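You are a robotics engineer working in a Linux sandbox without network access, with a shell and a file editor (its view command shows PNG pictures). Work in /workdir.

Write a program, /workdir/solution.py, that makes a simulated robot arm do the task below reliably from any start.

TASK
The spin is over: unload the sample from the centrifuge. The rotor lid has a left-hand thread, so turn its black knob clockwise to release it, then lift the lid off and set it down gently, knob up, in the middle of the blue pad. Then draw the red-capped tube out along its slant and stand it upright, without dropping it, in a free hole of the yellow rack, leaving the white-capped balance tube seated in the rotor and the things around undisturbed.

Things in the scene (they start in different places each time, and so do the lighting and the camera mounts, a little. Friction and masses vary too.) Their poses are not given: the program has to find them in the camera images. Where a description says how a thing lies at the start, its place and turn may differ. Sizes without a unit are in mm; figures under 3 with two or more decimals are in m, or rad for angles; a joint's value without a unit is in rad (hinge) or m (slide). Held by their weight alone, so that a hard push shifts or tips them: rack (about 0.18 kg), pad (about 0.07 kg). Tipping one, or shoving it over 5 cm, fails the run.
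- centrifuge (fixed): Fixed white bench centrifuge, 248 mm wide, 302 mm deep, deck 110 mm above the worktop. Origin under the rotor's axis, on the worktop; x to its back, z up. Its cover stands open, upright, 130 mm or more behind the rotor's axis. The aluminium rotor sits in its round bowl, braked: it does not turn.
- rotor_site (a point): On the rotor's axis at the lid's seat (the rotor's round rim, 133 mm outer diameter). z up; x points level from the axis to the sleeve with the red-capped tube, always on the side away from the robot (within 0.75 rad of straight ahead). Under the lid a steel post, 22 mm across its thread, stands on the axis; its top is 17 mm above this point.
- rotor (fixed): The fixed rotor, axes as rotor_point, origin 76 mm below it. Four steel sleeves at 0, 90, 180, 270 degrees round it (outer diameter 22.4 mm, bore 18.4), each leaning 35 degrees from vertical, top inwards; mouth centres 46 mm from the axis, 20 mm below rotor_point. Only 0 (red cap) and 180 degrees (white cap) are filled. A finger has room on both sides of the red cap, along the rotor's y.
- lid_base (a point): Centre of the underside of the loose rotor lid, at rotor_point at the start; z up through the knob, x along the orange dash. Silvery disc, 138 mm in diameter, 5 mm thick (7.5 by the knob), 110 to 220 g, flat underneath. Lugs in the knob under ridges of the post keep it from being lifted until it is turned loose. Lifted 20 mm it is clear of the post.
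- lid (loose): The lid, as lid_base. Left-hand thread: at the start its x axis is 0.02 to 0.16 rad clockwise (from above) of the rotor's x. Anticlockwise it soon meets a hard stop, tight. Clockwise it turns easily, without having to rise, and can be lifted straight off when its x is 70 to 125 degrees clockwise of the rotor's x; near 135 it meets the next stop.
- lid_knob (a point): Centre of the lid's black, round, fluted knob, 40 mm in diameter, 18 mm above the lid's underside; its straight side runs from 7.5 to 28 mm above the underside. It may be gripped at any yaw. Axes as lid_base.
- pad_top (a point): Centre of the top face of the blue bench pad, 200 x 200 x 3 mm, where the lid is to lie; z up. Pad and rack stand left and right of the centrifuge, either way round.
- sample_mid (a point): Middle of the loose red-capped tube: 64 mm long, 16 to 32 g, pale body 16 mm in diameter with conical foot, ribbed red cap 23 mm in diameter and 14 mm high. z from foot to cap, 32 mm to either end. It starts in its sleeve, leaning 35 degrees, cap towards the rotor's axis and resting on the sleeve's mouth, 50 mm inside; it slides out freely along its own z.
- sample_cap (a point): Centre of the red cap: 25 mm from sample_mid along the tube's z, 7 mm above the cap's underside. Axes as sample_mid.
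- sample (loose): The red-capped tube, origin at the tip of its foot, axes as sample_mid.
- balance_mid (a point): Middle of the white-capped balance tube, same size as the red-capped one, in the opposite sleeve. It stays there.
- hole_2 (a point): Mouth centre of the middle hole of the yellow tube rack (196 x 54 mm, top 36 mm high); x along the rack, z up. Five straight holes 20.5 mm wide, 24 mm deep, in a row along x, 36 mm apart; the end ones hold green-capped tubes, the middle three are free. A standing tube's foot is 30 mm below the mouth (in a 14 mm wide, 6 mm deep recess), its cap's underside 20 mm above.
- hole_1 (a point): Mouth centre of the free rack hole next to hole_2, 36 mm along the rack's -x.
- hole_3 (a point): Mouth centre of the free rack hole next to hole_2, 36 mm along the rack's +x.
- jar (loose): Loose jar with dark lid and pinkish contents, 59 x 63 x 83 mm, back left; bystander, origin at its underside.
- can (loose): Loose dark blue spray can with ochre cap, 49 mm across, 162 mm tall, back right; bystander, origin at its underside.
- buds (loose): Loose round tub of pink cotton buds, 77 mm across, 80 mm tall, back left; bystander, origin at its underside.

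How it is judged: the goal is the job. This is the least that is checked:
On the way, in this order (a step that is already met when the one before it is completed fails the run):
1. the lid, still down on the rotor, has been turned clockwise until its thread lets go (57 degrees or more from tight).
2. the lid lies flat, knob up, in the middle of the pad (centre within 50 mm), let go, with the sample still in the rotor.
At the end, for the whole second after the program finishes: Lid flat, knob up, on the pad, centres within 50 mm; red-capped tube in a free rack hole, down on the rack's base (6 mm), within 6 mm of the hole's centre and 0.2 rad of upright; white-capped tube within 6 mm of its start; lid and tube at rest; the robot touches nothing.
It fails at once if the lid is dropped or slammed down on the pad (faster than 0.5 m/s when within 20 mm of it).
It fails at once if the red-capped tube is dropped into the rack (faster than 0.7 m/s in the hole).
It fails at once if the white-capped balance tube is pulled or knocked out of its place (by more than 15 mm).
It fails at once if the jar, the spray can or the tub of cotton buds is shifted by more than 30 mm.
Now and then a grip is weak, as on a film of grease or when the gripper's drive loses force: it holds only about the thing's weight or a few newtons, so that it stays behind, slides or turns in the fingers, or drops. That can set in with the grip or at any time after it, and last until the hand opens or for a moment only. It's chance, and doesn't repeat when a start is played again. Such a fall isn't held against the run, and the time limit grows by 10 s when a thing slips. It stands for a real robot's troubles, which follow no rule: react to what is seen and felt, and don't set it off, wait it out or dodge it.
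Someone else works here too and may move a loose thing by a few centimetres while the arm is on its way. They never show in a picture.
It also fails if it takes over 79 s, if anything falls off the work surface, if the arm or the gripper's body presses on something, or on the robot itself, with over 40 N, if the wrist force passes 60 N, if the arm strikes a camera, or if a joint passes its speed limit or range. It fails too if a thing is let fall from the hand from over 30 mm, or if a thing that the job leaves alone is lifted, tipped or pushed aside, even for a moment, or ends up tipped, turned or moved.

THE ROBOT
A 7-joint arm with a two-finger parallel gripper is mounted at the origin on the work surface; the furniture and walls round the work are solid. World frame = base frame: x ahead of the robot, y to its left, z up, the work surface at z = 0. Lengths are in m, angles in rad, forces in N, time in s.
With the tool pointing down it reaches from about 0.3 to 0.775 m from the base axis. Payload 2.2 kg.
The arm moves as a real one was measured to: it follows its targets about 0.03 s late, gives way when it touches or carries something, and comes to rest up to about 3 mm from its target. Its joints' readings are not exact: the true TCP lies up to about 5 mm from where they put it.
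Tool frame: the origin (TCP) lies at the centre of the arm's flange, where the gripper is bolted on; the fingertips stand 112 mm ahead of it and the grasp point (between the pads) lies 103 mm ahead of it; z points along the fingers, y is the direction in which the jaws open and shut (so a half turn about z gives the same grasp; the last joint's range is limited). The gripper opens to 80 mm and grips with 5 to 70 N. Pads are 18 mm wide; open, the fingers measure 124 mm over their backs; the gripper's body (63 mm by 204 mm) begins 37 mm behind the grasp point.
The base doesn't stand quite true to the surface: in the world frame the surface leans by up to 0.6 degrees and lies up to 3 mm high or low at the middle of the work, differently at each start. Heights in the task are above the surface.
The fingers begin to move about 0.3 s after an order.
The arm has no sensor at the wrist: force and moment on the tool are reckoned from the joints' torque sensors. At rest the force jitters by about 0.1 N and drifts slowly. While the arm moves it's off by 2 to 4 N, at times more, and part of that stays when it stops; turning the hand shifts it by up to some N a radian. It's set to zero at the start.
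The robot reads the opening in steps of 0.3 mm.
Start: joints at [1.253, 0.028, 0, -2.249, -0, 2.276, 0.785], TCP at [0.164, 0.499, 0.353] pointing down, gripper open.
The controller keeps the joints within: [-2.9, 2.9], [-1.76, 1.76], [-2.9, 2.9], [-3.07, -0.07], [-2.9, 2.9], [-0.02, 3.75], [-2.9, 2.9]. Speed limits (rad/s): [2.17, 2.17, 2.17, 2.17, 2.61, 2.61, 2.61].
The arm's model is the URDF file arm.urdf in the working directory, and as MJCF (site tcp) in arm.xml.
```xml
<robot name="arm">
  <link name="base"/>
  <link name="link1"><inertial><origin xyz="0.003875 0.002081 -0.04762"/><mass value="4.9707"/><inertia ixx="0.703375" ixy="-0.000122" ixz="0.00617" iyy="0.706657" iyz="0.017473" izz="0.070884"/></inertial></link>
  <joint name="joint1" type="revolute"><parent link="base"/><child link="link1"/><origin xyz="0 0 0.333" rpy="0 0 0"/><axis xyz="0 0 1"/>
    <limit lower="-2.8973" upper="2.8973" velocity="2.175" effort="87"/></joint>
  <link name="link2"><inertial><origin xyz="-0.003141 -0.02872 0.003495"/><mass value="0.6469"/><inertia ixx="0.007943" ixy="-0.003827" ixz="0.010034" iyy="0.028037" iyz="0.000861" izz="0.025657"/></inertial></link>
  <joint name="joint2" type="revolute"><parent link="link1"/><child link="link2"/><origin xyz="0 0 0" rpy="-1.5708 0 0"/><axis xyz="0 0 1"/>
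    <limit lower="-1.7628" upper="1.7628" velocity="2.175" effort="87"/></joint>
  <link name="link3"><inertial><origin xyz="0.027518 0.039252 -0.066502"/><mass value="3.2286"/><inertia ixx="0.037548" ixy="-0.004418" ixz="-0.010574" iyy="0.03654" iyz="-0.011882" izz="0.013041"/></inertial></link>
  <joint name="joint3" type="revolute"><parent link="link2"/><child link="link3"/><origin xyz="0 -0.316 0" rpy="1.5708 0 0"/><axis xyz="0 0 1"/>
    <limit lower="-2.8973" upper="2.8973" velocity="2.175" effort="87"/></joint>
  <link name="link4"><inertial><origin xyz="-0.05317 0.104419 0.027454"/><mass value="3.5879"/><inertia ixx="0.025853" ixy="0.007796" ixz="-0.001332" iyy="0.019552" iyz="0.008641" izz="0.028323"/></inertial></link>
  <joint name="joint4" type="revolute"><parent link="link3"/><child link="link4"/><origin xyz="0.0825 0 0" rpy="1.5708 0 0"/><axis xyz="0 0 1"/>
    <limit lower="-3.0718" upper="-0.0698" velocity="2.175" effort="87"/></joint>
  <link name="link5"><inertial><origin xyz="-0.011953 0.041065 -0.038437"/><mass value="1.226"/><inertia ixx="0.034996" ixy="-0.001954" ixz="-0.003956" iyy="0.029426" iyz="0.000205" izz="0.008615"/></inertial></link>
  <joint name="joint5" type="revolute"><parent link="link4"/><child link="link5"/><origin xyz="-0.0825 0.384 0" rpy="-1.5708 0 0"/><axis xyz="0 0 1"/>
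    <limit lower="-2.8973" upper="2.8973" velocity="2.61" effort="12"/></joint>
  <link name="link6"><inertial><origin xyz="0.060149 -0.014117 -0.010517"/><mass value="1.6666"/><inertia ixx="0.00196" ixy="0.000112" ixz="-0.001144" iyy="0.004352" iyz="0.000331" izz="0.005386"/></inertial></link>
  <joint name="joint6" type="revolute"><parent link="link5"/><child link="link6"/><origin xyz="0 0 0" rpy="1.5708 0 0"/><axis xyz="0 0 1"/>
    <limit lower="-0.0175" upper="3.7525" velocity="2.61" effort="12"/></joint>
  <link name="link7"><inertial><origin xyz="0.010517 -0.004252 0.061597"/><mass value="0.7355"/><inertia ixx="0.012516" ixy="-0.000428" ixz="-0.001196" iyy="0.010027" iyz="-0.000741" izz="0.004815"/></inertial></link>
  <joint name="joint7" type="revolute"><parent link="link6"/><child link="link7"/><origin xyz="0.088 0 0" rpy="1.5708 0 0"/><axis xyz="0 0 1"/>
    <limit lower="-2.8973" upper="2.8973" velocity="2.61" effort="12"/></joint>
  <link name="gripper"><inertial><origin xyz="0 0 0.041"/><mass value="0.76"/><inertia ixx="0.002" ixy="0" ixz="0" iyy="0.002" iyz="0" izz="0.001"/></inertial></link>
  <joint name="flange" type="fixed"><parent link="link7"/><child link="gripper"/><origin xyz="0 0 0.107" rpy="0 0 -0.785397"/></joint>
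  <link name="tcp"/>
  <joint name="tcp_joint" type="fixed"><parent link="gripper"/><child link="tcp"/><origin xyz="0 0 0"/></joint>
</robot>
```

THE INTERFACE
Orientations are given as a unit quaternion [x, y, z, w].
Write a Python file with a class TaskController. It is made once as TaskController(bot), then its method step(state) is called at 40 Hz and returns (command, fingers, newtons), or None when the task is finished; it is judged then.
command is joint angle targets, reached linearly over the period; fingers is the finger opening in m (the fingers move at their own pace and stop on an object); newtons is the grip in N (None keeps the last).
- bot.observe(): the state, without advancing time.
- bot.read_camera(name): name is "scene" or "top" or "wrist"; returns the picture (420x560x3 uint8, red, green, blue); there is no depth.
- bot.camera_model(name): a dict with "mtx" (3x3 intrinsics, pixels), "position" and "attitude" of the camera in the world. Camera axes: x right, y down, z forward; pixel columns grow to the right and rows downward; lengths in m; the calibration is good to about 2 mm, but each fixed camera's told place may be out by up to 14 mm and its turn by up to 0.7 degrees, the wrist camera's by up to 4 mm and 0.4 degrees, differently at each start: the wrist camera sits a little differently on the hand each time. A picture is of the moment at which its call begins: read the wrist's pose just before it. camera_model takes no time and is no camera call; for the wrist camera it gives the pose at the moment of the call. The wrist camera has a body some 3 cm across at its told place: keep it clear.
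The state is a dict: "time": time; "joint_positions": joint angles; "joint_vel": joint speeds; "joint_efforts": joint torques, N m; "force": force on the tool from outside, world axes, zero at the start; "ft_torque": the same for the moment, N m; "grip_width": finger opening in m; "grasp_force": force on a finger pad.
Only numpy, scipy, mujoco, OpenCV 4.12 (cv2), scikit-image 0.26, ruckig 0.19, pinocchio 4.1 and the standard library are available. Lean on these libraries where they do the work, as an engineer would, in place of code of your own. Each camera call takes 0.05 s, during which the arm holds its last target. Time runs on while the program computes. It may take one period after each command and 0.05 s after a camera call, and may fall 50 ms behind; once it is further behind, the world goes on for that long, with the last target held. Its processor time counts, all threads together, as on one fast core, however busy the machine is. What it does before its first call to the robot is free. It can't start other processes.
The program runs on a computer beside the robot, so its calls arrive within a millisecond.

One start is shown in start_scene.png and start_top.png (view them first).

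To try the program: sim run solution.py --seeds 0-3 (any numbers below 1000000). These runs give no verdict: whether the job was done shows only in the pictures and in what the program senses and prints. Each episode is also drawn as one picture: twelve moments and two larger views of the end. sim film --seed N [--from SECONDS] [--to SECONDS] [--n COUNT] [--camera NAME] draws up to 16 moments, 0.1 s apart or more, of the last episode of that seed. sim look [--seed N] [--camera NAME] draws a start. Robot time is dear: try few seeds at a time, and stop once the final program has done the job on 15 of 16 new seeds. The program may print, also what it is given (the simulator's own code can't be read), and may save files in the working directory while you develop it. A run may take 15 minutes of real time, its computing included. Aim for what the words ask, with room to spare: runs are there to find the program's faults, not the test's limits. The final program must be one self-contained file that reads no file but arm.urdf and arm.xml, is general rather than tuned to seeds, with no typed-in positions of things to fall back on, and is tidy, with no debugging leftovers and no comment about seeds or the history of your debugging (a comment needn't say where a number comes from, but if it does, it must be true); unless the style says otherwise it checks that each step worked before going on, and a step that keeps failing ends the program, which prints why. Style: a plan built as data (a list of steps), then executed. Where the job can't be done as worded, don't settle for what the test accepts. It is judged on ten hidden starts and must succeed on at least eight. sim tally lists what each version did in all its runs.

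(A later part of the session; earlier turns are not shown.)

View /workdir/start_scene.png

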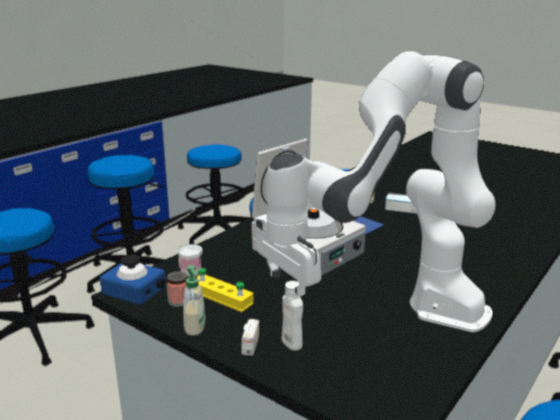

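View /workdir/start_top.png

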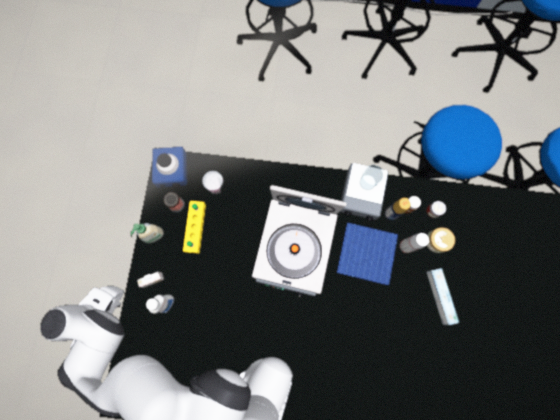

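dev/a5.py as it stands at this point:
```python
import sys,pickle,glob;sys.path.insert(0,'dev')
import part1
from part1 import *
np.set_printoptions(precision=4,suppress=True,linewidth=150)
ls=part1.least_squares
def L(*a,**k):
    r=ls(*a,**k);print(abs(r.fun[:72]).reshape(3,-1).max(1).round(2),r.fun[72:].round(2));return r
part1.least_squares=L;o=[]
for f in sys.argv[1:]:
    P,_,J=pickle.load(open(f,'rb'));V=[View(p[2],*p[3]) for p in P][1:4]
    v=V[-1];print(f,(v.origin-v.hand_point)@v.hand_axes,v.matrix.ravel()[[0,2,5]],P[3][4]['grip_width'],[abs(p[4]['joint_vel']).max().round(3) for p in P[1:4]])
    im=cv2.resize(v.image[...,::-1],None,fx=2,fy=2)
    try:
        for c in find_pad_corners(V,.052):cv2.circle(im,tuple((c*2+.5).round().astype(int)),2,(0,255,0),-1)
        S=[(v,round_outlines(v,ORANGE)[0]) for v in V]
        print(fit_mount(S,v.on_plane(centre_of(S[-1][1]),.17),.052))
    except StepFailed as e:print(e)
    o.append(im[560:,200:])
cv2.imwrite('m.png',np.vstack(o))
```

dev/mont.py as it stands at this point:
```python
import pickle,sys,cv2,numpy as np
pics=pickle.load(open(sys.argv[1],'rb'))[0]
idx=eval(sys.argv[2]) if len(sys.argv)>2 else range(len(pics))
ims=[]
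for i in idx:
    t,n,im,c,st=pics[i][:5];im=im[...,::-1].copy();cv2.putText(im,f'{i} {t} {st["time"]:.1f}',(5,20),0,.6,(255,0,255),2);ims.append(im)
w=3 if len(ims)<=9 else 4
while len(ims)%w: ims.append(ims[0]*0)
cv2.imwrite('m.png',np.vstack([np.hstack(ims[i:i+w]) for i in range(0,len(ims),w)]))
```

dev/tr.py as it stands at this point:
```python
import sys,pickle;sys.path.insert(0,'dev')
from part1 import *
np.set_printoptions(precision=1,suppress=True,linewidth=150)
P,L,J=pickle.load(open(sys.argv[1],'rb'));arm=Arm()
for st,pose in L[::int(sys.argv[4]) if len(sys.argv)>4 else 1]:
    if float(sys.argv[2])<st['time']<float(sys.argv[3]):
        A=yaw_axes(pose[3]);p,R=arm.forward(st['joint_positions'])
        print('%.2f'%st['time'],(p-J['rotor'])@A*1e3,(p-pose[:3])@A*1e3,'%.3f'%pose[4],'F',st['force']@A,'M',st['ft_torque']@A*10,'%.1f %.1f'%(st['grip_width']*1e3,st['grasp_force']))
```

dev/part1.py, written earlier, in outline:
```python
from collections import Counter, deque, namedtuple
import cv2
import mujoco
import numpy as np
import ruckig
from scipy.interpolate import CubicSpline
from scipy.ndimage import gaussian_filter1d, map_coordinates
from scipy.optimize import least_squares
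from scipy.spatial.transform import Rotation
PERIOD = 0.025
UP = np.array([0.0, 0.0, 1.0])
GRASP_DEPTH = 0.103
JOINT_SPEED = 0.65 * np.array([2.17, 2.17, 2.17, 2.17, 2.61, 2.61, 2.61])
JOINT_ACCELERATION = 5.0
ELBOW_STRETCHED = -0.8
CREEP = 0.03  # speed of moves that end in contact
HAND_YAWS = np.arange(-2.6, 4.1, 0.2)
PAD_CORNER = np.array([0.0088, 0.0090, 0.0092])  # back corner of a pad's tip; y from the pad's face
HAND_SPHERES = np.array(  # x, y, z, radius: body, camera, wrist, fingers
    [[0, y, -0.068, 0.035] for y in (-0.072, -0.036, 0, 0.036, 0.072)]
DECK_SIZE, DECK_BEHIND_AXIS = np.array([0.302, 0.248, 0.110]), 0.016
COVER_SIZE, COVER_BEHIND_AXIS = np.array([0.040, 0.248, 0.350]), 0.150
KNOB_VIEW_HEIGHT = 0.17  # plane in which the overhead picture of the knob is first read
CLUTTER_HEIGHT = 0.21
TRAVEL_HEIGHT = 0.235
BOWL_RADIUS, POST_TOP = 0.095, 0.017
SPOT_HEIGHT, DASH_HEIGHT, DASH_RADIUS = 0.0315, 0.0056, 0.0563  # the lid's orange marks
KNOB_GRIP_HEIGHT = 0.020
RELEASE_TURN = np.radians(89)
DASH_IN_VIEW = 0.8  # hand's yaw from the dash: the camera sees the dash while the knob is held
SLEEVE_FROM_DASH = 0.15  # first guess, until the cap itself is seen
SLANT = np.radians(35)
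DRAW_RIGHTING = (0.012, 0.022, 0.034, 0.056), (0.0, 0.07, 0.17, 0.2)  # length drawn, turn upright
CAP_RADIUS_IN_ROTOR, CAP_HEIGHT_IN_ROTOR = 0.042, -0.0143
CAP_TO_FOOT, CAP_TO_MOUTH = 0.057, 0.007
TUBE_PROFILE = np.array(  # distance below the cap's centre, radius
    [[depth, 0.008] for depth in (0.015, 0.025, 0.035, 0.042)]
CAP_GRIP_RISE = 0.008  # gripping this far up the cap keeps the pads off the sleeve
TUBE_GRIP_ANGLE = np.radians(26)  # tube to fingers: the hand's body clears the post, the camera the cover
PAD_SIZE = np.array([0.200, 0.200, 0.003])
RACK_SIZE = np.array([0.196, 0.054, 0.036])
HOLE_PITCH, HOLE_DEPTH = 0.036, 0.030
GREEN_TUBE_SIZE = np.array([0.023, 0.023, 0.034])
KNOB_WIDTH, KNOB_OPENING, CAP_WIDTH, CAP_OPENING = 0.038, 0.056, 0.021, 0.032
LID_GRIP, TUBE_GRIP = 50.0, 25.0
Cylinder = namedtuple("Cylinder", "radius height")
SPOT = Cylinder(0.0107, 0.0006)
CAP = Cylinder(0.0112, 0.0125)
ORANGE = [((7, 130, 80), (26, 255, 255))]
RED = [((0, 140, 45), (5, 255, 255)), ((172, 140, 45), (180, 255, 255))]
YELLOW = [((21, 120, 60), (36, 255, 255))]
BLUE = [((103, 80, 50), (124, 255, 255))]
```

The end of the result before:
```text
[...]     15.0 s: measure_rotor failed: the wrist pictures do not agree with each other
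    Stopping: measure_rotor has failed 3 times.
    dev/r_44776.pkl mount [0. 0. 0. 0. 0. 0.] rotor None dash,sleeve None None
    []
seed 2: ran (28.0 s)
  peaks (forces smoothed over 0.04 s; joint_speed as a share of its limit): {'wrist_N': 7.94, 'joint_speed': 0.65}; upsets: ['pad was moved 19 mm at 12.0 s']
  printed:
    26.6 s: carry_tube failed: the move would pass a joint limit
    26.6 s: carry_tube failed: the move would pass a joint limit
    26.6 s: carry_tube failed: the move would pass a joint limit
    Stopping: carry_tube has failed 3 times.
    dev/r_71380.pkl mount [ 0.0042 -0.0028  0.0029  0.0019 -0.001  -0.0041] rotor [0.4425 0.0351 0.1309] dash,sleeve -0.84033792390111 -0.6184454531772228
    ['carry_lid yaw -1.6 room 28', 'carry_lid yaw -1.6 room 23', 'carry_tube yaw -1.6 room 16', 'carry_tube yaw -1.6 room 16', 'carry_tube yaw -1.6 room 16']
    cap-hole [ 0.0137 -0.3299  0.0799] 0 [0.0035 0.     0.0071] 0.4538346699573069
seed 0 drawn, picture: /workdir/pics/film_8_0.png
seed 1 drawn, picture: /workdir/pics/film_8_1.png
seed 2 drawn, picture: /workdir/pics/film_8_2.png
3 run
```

```bash
cd /workdir; python3 dev/a5.py dev/r_44776.pkl dev/r_98297.pkl; cp m.png m1.png; python3 dev/mont.py dev/r_98297.pkl 'range(len(pics)-9,len(pics))'; python3 dev/tr.py dev/r_98297.pkl 31.5 35.2 3
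```

View /workdir/m1.png

View /workdir/m.png

```text
dev/r_44776.pkl [ 0.0796 -0.0157 -0.0831] [396.1805 281.956  209.3877] 0.052020000000000004 [np.float64(0.004), np.float64(0.002), np.float64(0.005)]
[1.61 1.   1.39] [ 0.23  0.23 -1.64  0.92 -1.04 -0.4   2.08  4.87  1.52 -0.   -0.05 -0.05 -0.47]
the wrist pictures do not agree with each other
dev/r_98297.pkl [ 0.0796 -0.0157 -0.0831] [396.1805 281.956  209.3877] 0.052020000000000004 [np.float64(0.003), np.float64(0.002), np.float64(0.003)]
[0.48 0.33 0.37] [-0.35 -0.13 -0.25  0.18  0.73 -1.05  1.05  0.82  0.71  0.17 -0.09  0.24 -0.21]
[ 0.0029 -0.0042  0.0042  0.0041  0.0035  0.0008]
31.57 [-377.3   72.6  -23.9] [ 0.1  0.  -0.7] -0.444 F [ 7.  -2.1 -1.8] M [ -3.  -18.6  -2. ] 20.7 25.0
31.65 [-377.4   72.9  -23.6] [-0.1  0.3 -0.4] -0.444 F [ 7.  -1.9 -1.4] M [ -3.1 -18.5  -1.9] 20.7 25.0
31.73 [-377.5   73.   -23.5] [-0.1  0.4 -0.3] -0.444 F [ 7.  -1.6 -1.8] M [ -2.6 -18.8  -2.1] 20.7 25.0
31.80 [-377.4   73.   -23.5] [-0.1  0.4 -0.3] -0.444 F [ 7.  -1.7 -1.6] M [ -2.5 -18.5  -2.2] 20.7 25.0
31.88 [-377.5   73.   -23.5] [-0.1  0.4 -0.1] -0.444 F [ 6.9 -1.4 -1.7] M [ -2.4 -18.7  -2.2] 20.7 25.0
31.95 [-377.5   73.   -23.5] [-0.1  0.4  0.5] -0.444 F [ 6.8 -1.5 -1.6] M [ -2.2 -18.7  -2.3] 20.7 25.0
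32.02 [-377.5   72.9  -23.6] [-0.1  0.3  1.8] -0.444 F [ 6.6 -1.1 -1.2] M [ -1.7 -18.   -2.4] 20.7 25.0
32.10 [-377.4   72.6  -24.7] [-0.1 -0.1  2.7] -0.444 F [ 6.8 -1.1 -1.6] M [ -1.9 -18.4  -2.4] 20.7 25.0
32.17 [-377.2   72.1  -27.1] [ 0.2 -0.5  2.4] -0.444 F [ 7.4 -1.8 -1.2] M [ -2.6 -19.1  -2.1] 20.7 25.0
32.25 [-376.8   72.   -30.2] [ 0.6 -0.7  1.6] -0.444 F [ 6.9 -1.4 -2.2] M [ -2.5 -18.9  -2.1] 20.7 25.0
32.33 [-376.9   71.9  -32.8] [ 0.5 -0.7  1.2] -0.444 F [ 6.3 -2.2 -2.1] M [ -3.3 -17.9  -1.6] 20.7 25.0
32.40 [-377.3   72.1  -34.5] [ 0.1 -0.5  1.7] -0.444 F [ 5.6 -0.9 -2.2] M [ -1.7 -17.2  -2.2] 20.7 25.0
32.48 [-377.4   72.3  -36.2] [-0.  -0.3  2.2] -0.444 F [ 7.  -1.8 -2.7] M [ -3.3 -19.5  -2.2] 20.7 25.0
32.55 [-377.2   72.4  -38.3] [ 0.1 -0.2  2.4] -0.444 F [ 7.4 -1.1 -2.4] M [ -2.  -19.8  -2.7] 20.7 25.0
32.62 [-377.    72.4  -40.8] [ 0.3 -0.2  2.1] -0.444 F [ 8.2 -1.9 -1.2] M [ -2.6 -20.5  -2.6] 20.7 25.0
32.70 [-377.1   72.4  -43.2] [ 0.3 -0.2  1.9] -0.444 F [ 6.5 -1.  -1.5] M [ -1.6 -17.7  -2.1] 20.7 25.0
32.77 [-377.3   72.5  -45.3] [ 0.1 -0.1  2. ] -0.444 F [ 6.8 -1.8 -0.5] M [ -2.5 -17.8  -2. ] 20.7 25.0
32.85 [-377.4   72.5  -47.3] [-0.1 -0.1  2.2] -0.444 F [ 6.  -3.1 -1.5] M [ -4.6 -17.1  -1. ] 20.7 25.0
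32.92 [-377.4   72.5  -49.4] [-0.  -0.1  2.3] -0.444 F [ 7.  -2.8 -1.5] M [ -4.6 -18.7  -1.6] 20.7 25.0
33.00 [-377.3   72.4  -51.7] [ 0.1 -0.2  2.2] -0.444 F [ 6.1 -1.5 -0.7] M [ -1.9 -16.6  -1.9] 20.7 25.0
33.08 [-377.3   72.5  -54. ] [ 0.  -0.2  2.1] -0.444 F [ 6.4 -1.2 -1.1] M [ -2.  -17.2  -2.1] 20.7 25.0
33.15 [-377.4   72.5  -56.2] [-0.  -0.1  2.1] -0.444 F [ 6.3 -1.1 -2.3] M [ -2.3 -17.8  -2.2] 20.7 25.0
33.23 [-377.4   72.5  -58.4] [-0.1 -0.1  2. ] -0.444 F [ 7.1 -1.3 -2. ] M [ -2.4 -19.   -2.5] 20.7 25.0
33.30 [-377.5   72.7  -60.1] [0. 0. 0.] -0.444 F [ 6.8 -2.   3. ] M [ -4.8 -13.8  -1.5] 20.7 25.0
33.38 [-377.7   72.8  -59.9] [-0.2  0.1  0.2] -0.444 F [ 6.2 -0.9  0.8] M [ -2.4 -15.4  -2. ] 20.7 25.0
33.50 [-377.7   72.8  -59.9] [-0.2  0.1  0.2] -0.444 F [ 6.3 -1.1  0.8] M [ -2.8 -15.6  -1.9] 20.7 25.0
33.58 [-377.7   72.8  -59.9] [-0.2  0.1  0.1] -0.444 F [ 6.2 -1.1  0.5] M [ -2.9 -15.8  -1.9] 20.7 25.0
33.65 [-377.7   72.8  -59.9] [-0.2  0.2  0.2] -0.444 F [ 6.2 -1.2  0.6] M [ -3.  -15.7  -1.9] 20.7 25.0
33.73 [-377.7   72.8  -59.9] [-0.2  0.1  0.2] -0.444 F [ 6.2 -1.2  0.7] M [ -2.9 -15.7  -1.9] 20.7 25.0
33.80 [-377.7   72.8  -60. ] [-0.1  0.2  0.1] -0.444 F [ 6.2 -0.1 -1.7] M [ -0.4 -17.5  -2.7] 22.7 0.0
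33.88 [-377.5   72.7  -60.1] [ 0.   0.1 -0. ] -0.444 F [ 6.8 -0.5 -1. ] M [ -0.5 -17.8  -2.8] 29.1 0.0
33.95 [-377.4   72.8  -60.1] [ 0.1  0.1 -0. ] -0.444 F [ 7.  -0.8 -0.9] M [ -1.  -18.2  -2.8] 36.2 0.0
34.02 [-377.4   72.8  -60.1] [ 0.1  0.1 -0.1] -0.444 F [ 7.  -0.9 -1.1] M [ -0.9 -18.3  -2.8] 39.3 0.0
34.10 [-377.4   72.8  -60.1] [-0.2  0.1 -0.7] -0.444 F [ 6.9 -0.7 -1.1] M [ -1.1 -18.2  -2.7] 39.8 0.0
34.17 [-377.3   72.9  -60. ] [-1.   0.2 -2.6] -0.444 F [ 6.6 -0.8 -1.2] M [ -1.  -18.   -2.6] 40.0 0.0
34.25 [-376.6   73.6  -58.8] [-2.   0.9 -4.8] -0.444 F [ 7. -1. -2.] M [ -1.5 -19.   -2.8] 40.0 0.0
34.33 [-375.1   74.2  -55.2] [-2.5  1.5 -5.6] -0.444 F [ 6.7 -1.1 -3.5] M [ -2.1 -19.6  -2.5] 40.0 0.0
34.40 [-372.7   74.2  -49.8] [-2.4  1.6 -4.8] -0.444 F [ 6.8 -1.2 -3.2] M [ -2.8 -19.3  -2.4] 40.0 0.0
34.48 [-370.1   74.2  -43.9] [-1.6  1.5 -2.8] -0.444 F [ 6.5 -1.8 -1.3] M [ -3.2 -17.6  -2. ] 40.0 0.0
34.55 [-367.9   74.   -39.6] [-0.6  1.4 -0.9] -0.444 F [ 7.3 -2.1 -0.5] M [ -3.2 -18.4  -2. ] 40.0 0.0
34.62 [-366.7   73.8  -37.8] [ 0.1  1.1 -0.1] -0.444 F [ 6.4 -0.7 -1.5] M [ -1.6 -17.6  -2.3] 40.0 0.0
34.70 [-366.5   73.5  -37.8] [ 0.2  0.8 -0.2] -0.444 F [ 5.5 -1.2 -1.2] M [ -1.8 -16.2  -2. ] 40.0 0.0
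34.77 [-366.4   73.2  -38.1] [ 0.4  0.5 -0.9] -0.444 F [ 6.3 -1.  -1.7] M [ -1.9 -17.6  -2.2] 40.0 0.0
34.85 [-366.4   73.2  -37.9] [ 0.4  0.5 -3.1] -0.444 F [ 6.6 -0.9 -2. ] M [ -1.7 -17.9  -2.4] 40.0 0.0
34.92 [-366.6   73.7  -36.2] [ 0.2  1.  -7.2] -0.444 F [ 7.7 -0.5 -3.8] M [ -1.5 -20.8  -3. ] 40.0 0.0
35.00 [-367.4   74.3  -30.3] [-0.6  1.6 -9.8] -0.444 F [ 5.8 -1.1 -4.4] M [ -2.5 -18.5  -2.2] 40.0 0.0
35.08 [-368.1   74.5  -20.1] [-1.3  1.8 -8.6] -0.444 F [ 7.3 -0.9 -3.4] M [ -2.2 -20.4  -2.9] 40.0 0.0
35.15 [-368.1   74.4   -8.4] [-1.3  1.7 -4.7] -0.444 F [ 7.1 -1.5 -2.8] M [ -3.5 -19.8  -2.4] 40.0 0.0
```

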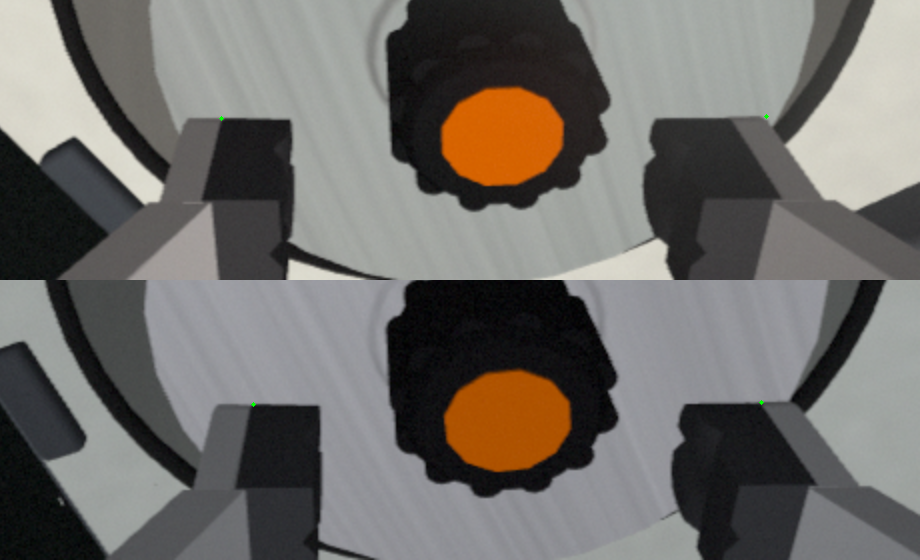

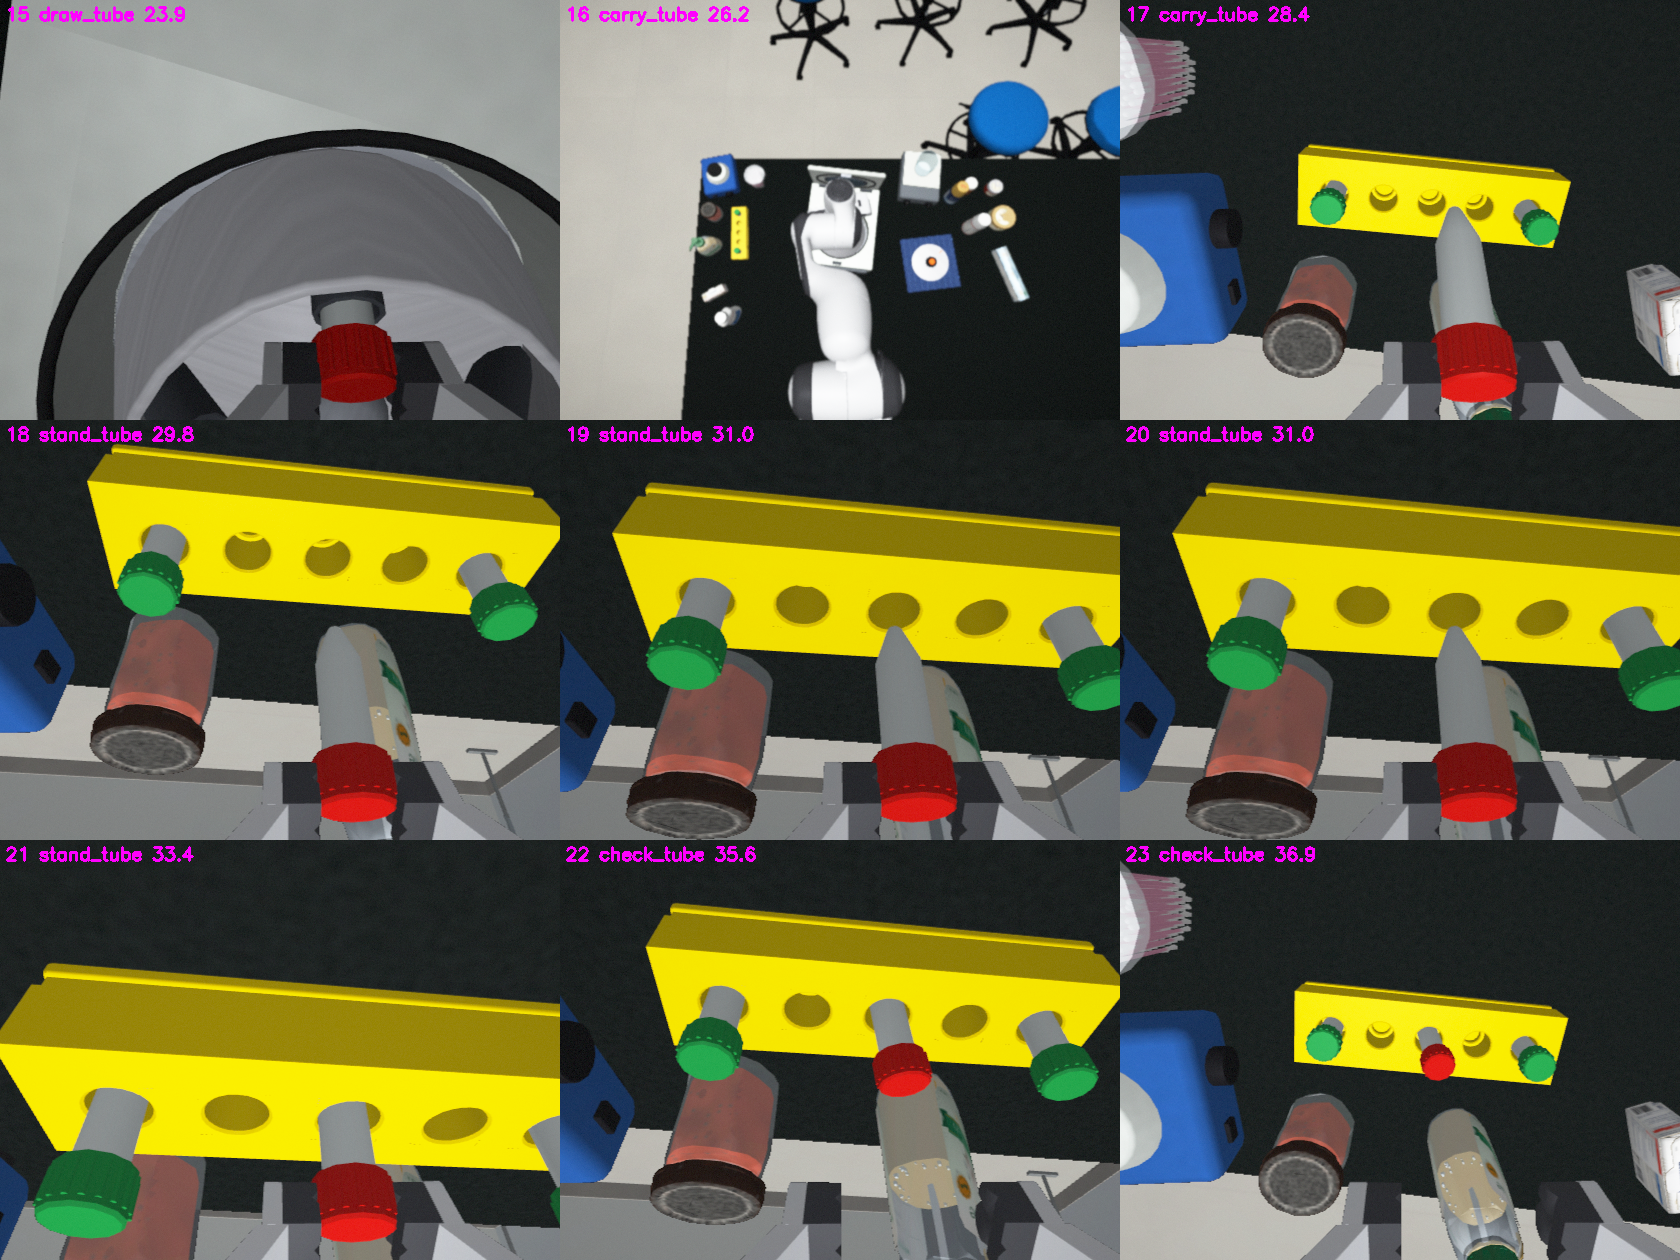

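```bash
cd /workdir; cat > dev/a7.py <<'E'
import sys,pickle,time;sys.path.insert(0,'dev')
from part1 import *
np.set_printoptions(precision=2,suppress=True,linewidth=150)
def samp(v,pts,ch=0):
    g=cv2.GaussianBlur(v.image[...,ch].astype('f4'),(0,0),1.2);return map_coordinates(g,v.project(pts).T[::-1],order=1)
from scipy.optimize import minimize
def holes(Vs,r,hs=(-1,0,1)):
    def f(x):
        p=r+np.r_[x*1e-3,0];return sum((samp(v,placed(RING*.0097+[h*.036,0,0],p))-samp(v,placed(RING*.0108+[h*.036,0,0],p))).mean() for v in Vs for h in hs)
    return r+np.r_[minimize(f,np.zeros(3),method='Nelder-Mead',options=dict(initial_simplex=np.vstack([np.zeros(3),np.eye(3)]))).x*1e-3,0]
def lean(V,r,cap):
    def f(x):
        c=cap+np.r_[x[:2],0]*1e-3;m=r[:3]+np.r_[x[2:],0]*1e-3;a=unit(c-m);t=0
        for v in V:
            s=unit(np.cross(a,c-v.origin));sp=m+np.linspace(-.004,.008,8)[:,None]*a
            for k in(-1,1):t+=(samp(v,sp+k*.0087*s,2)-samp(v,sp+k*.0071*s,2)).mean()
        return t+30*x[:2]@x[:2]
    x0=np.r_[0,0,(cap-r[:3])[:2]*400];x=minimize(f,x0,method='Nelder-Mead',options=dict(initial_simplex=x0+np.vstack([np.zeros(4),np.eye(4)]))).x
    d=(cap-r[:3])*1e3+np.r_[x[:2],0];return d,x[2:],np.linalg.norm(d[:2]-x[2:])/d[2]
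if __name__=='__main__':
  o=[]
  for f,pre,post in(('dev/first_ok.pkl',(16,17,18),(21,22)),('dev/r_98297.pkl',(17,18,19),(22,23))):
    P,L,J=pickle.load(open(f,'rb'));V=[View(p[2],*p[3]) for p in P]
    r=holes([V[i] for i in pre],J['rack']);r2=holes([V[i] for i in post],r,(-1,1));print('post-pre',(r2-r)*1e3)
    for i in pre:print((fit_box(V[i],YELLOW,RACK_SIZE,r,.004)-r)*1e3,(fit_box(V[i],YELLOW,RACK_SIZE,r,.0003)-r)*1e3)
    S=[(V[i],outline_near(V[i],RED,CAP,r[:3]+.03*UP,.05)) for i in post];c,a,m=fit_cylinder(S,CAP,r[:3]+.027*UP,UP,.01,.3);print(a,m,fit_loose_tube(S,c)[1:],lean([s[0] for s in S],r2,c))
    for i in post:
        u=V[i].project(r[:3]+.01*UP);o.append(cv2.resize(cv2.getRectSubPix(V[i].image[...,::-1].copy(),(130,130),tuple(u)),None,fx=4,fy=4))
  cv2.imwrite('m1.png',np.hstack(o))
E
python3 dev/a7.py; rm pics/look_*; for s in 1 4 5 6 7 8 9 10 11 12 13 14; do sim look --seed $s --camera wrist >/dev/null; done; python3 -c "
import cv2,glob,numpy as np,os
f=sorted(glob.glob('pics/look_*'),key=os.path.getmtime);I=[cv2.resize(cv2.imread(x),None,fx=.7,fy=.7) for x in f]
cv2.imwrite('m.png',np.vstack([np.hstack(I[i:i+4]) for i in(0,4,8)]))"
```

View /workdir/m1.png

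View /workdir/m.png

```text
post-pre [-0.06  0.27  0.35  0.  ]
[ 0.54 -0.32  0.35  0.02] [ 0.55 -0.41  0.05  0.12]
[ 0.62 -0.56  1.13 -2.11] [ 0.6  -0.58  1.07 -2.03]
[ 0.19 -1.13  0.18 -2.08] [ 0.15 -1.18  0.09 -2.12]
[ 0.1  -0.14  0.98] 0.5351560143015562 (array([-0.22,  0.31, -0.93]), np.float64(1.3100447726893207)) (array([ 4.48, -5.02, 27.13]), array([-0.1 ,  0.92]), np.float64(0.27665017067312614))
post-pre [ 0.2   0.06 -0.07  0.  ]
[ 0.57  0.64 -0.18  0.1 ] [ 0.57  0.59 -0.03  0.06]
[ 0.67  0.91  0.7  -0.19] [ 0.68  0.95  0.63 -0.19]
[0.78 1.21 0.31 0.81] [0.85 1.29 0.19 0.77]
[-0.09  0.14  0.99] 0.5436112775483765 (array([-0.1 ,  0.06,  0.99]), np.float64(0.6795133341659635)) (array([-5.16,  4.59, 27.42]), array([-0.62, -0.63]), np.float64(0.25235411041435635))
```

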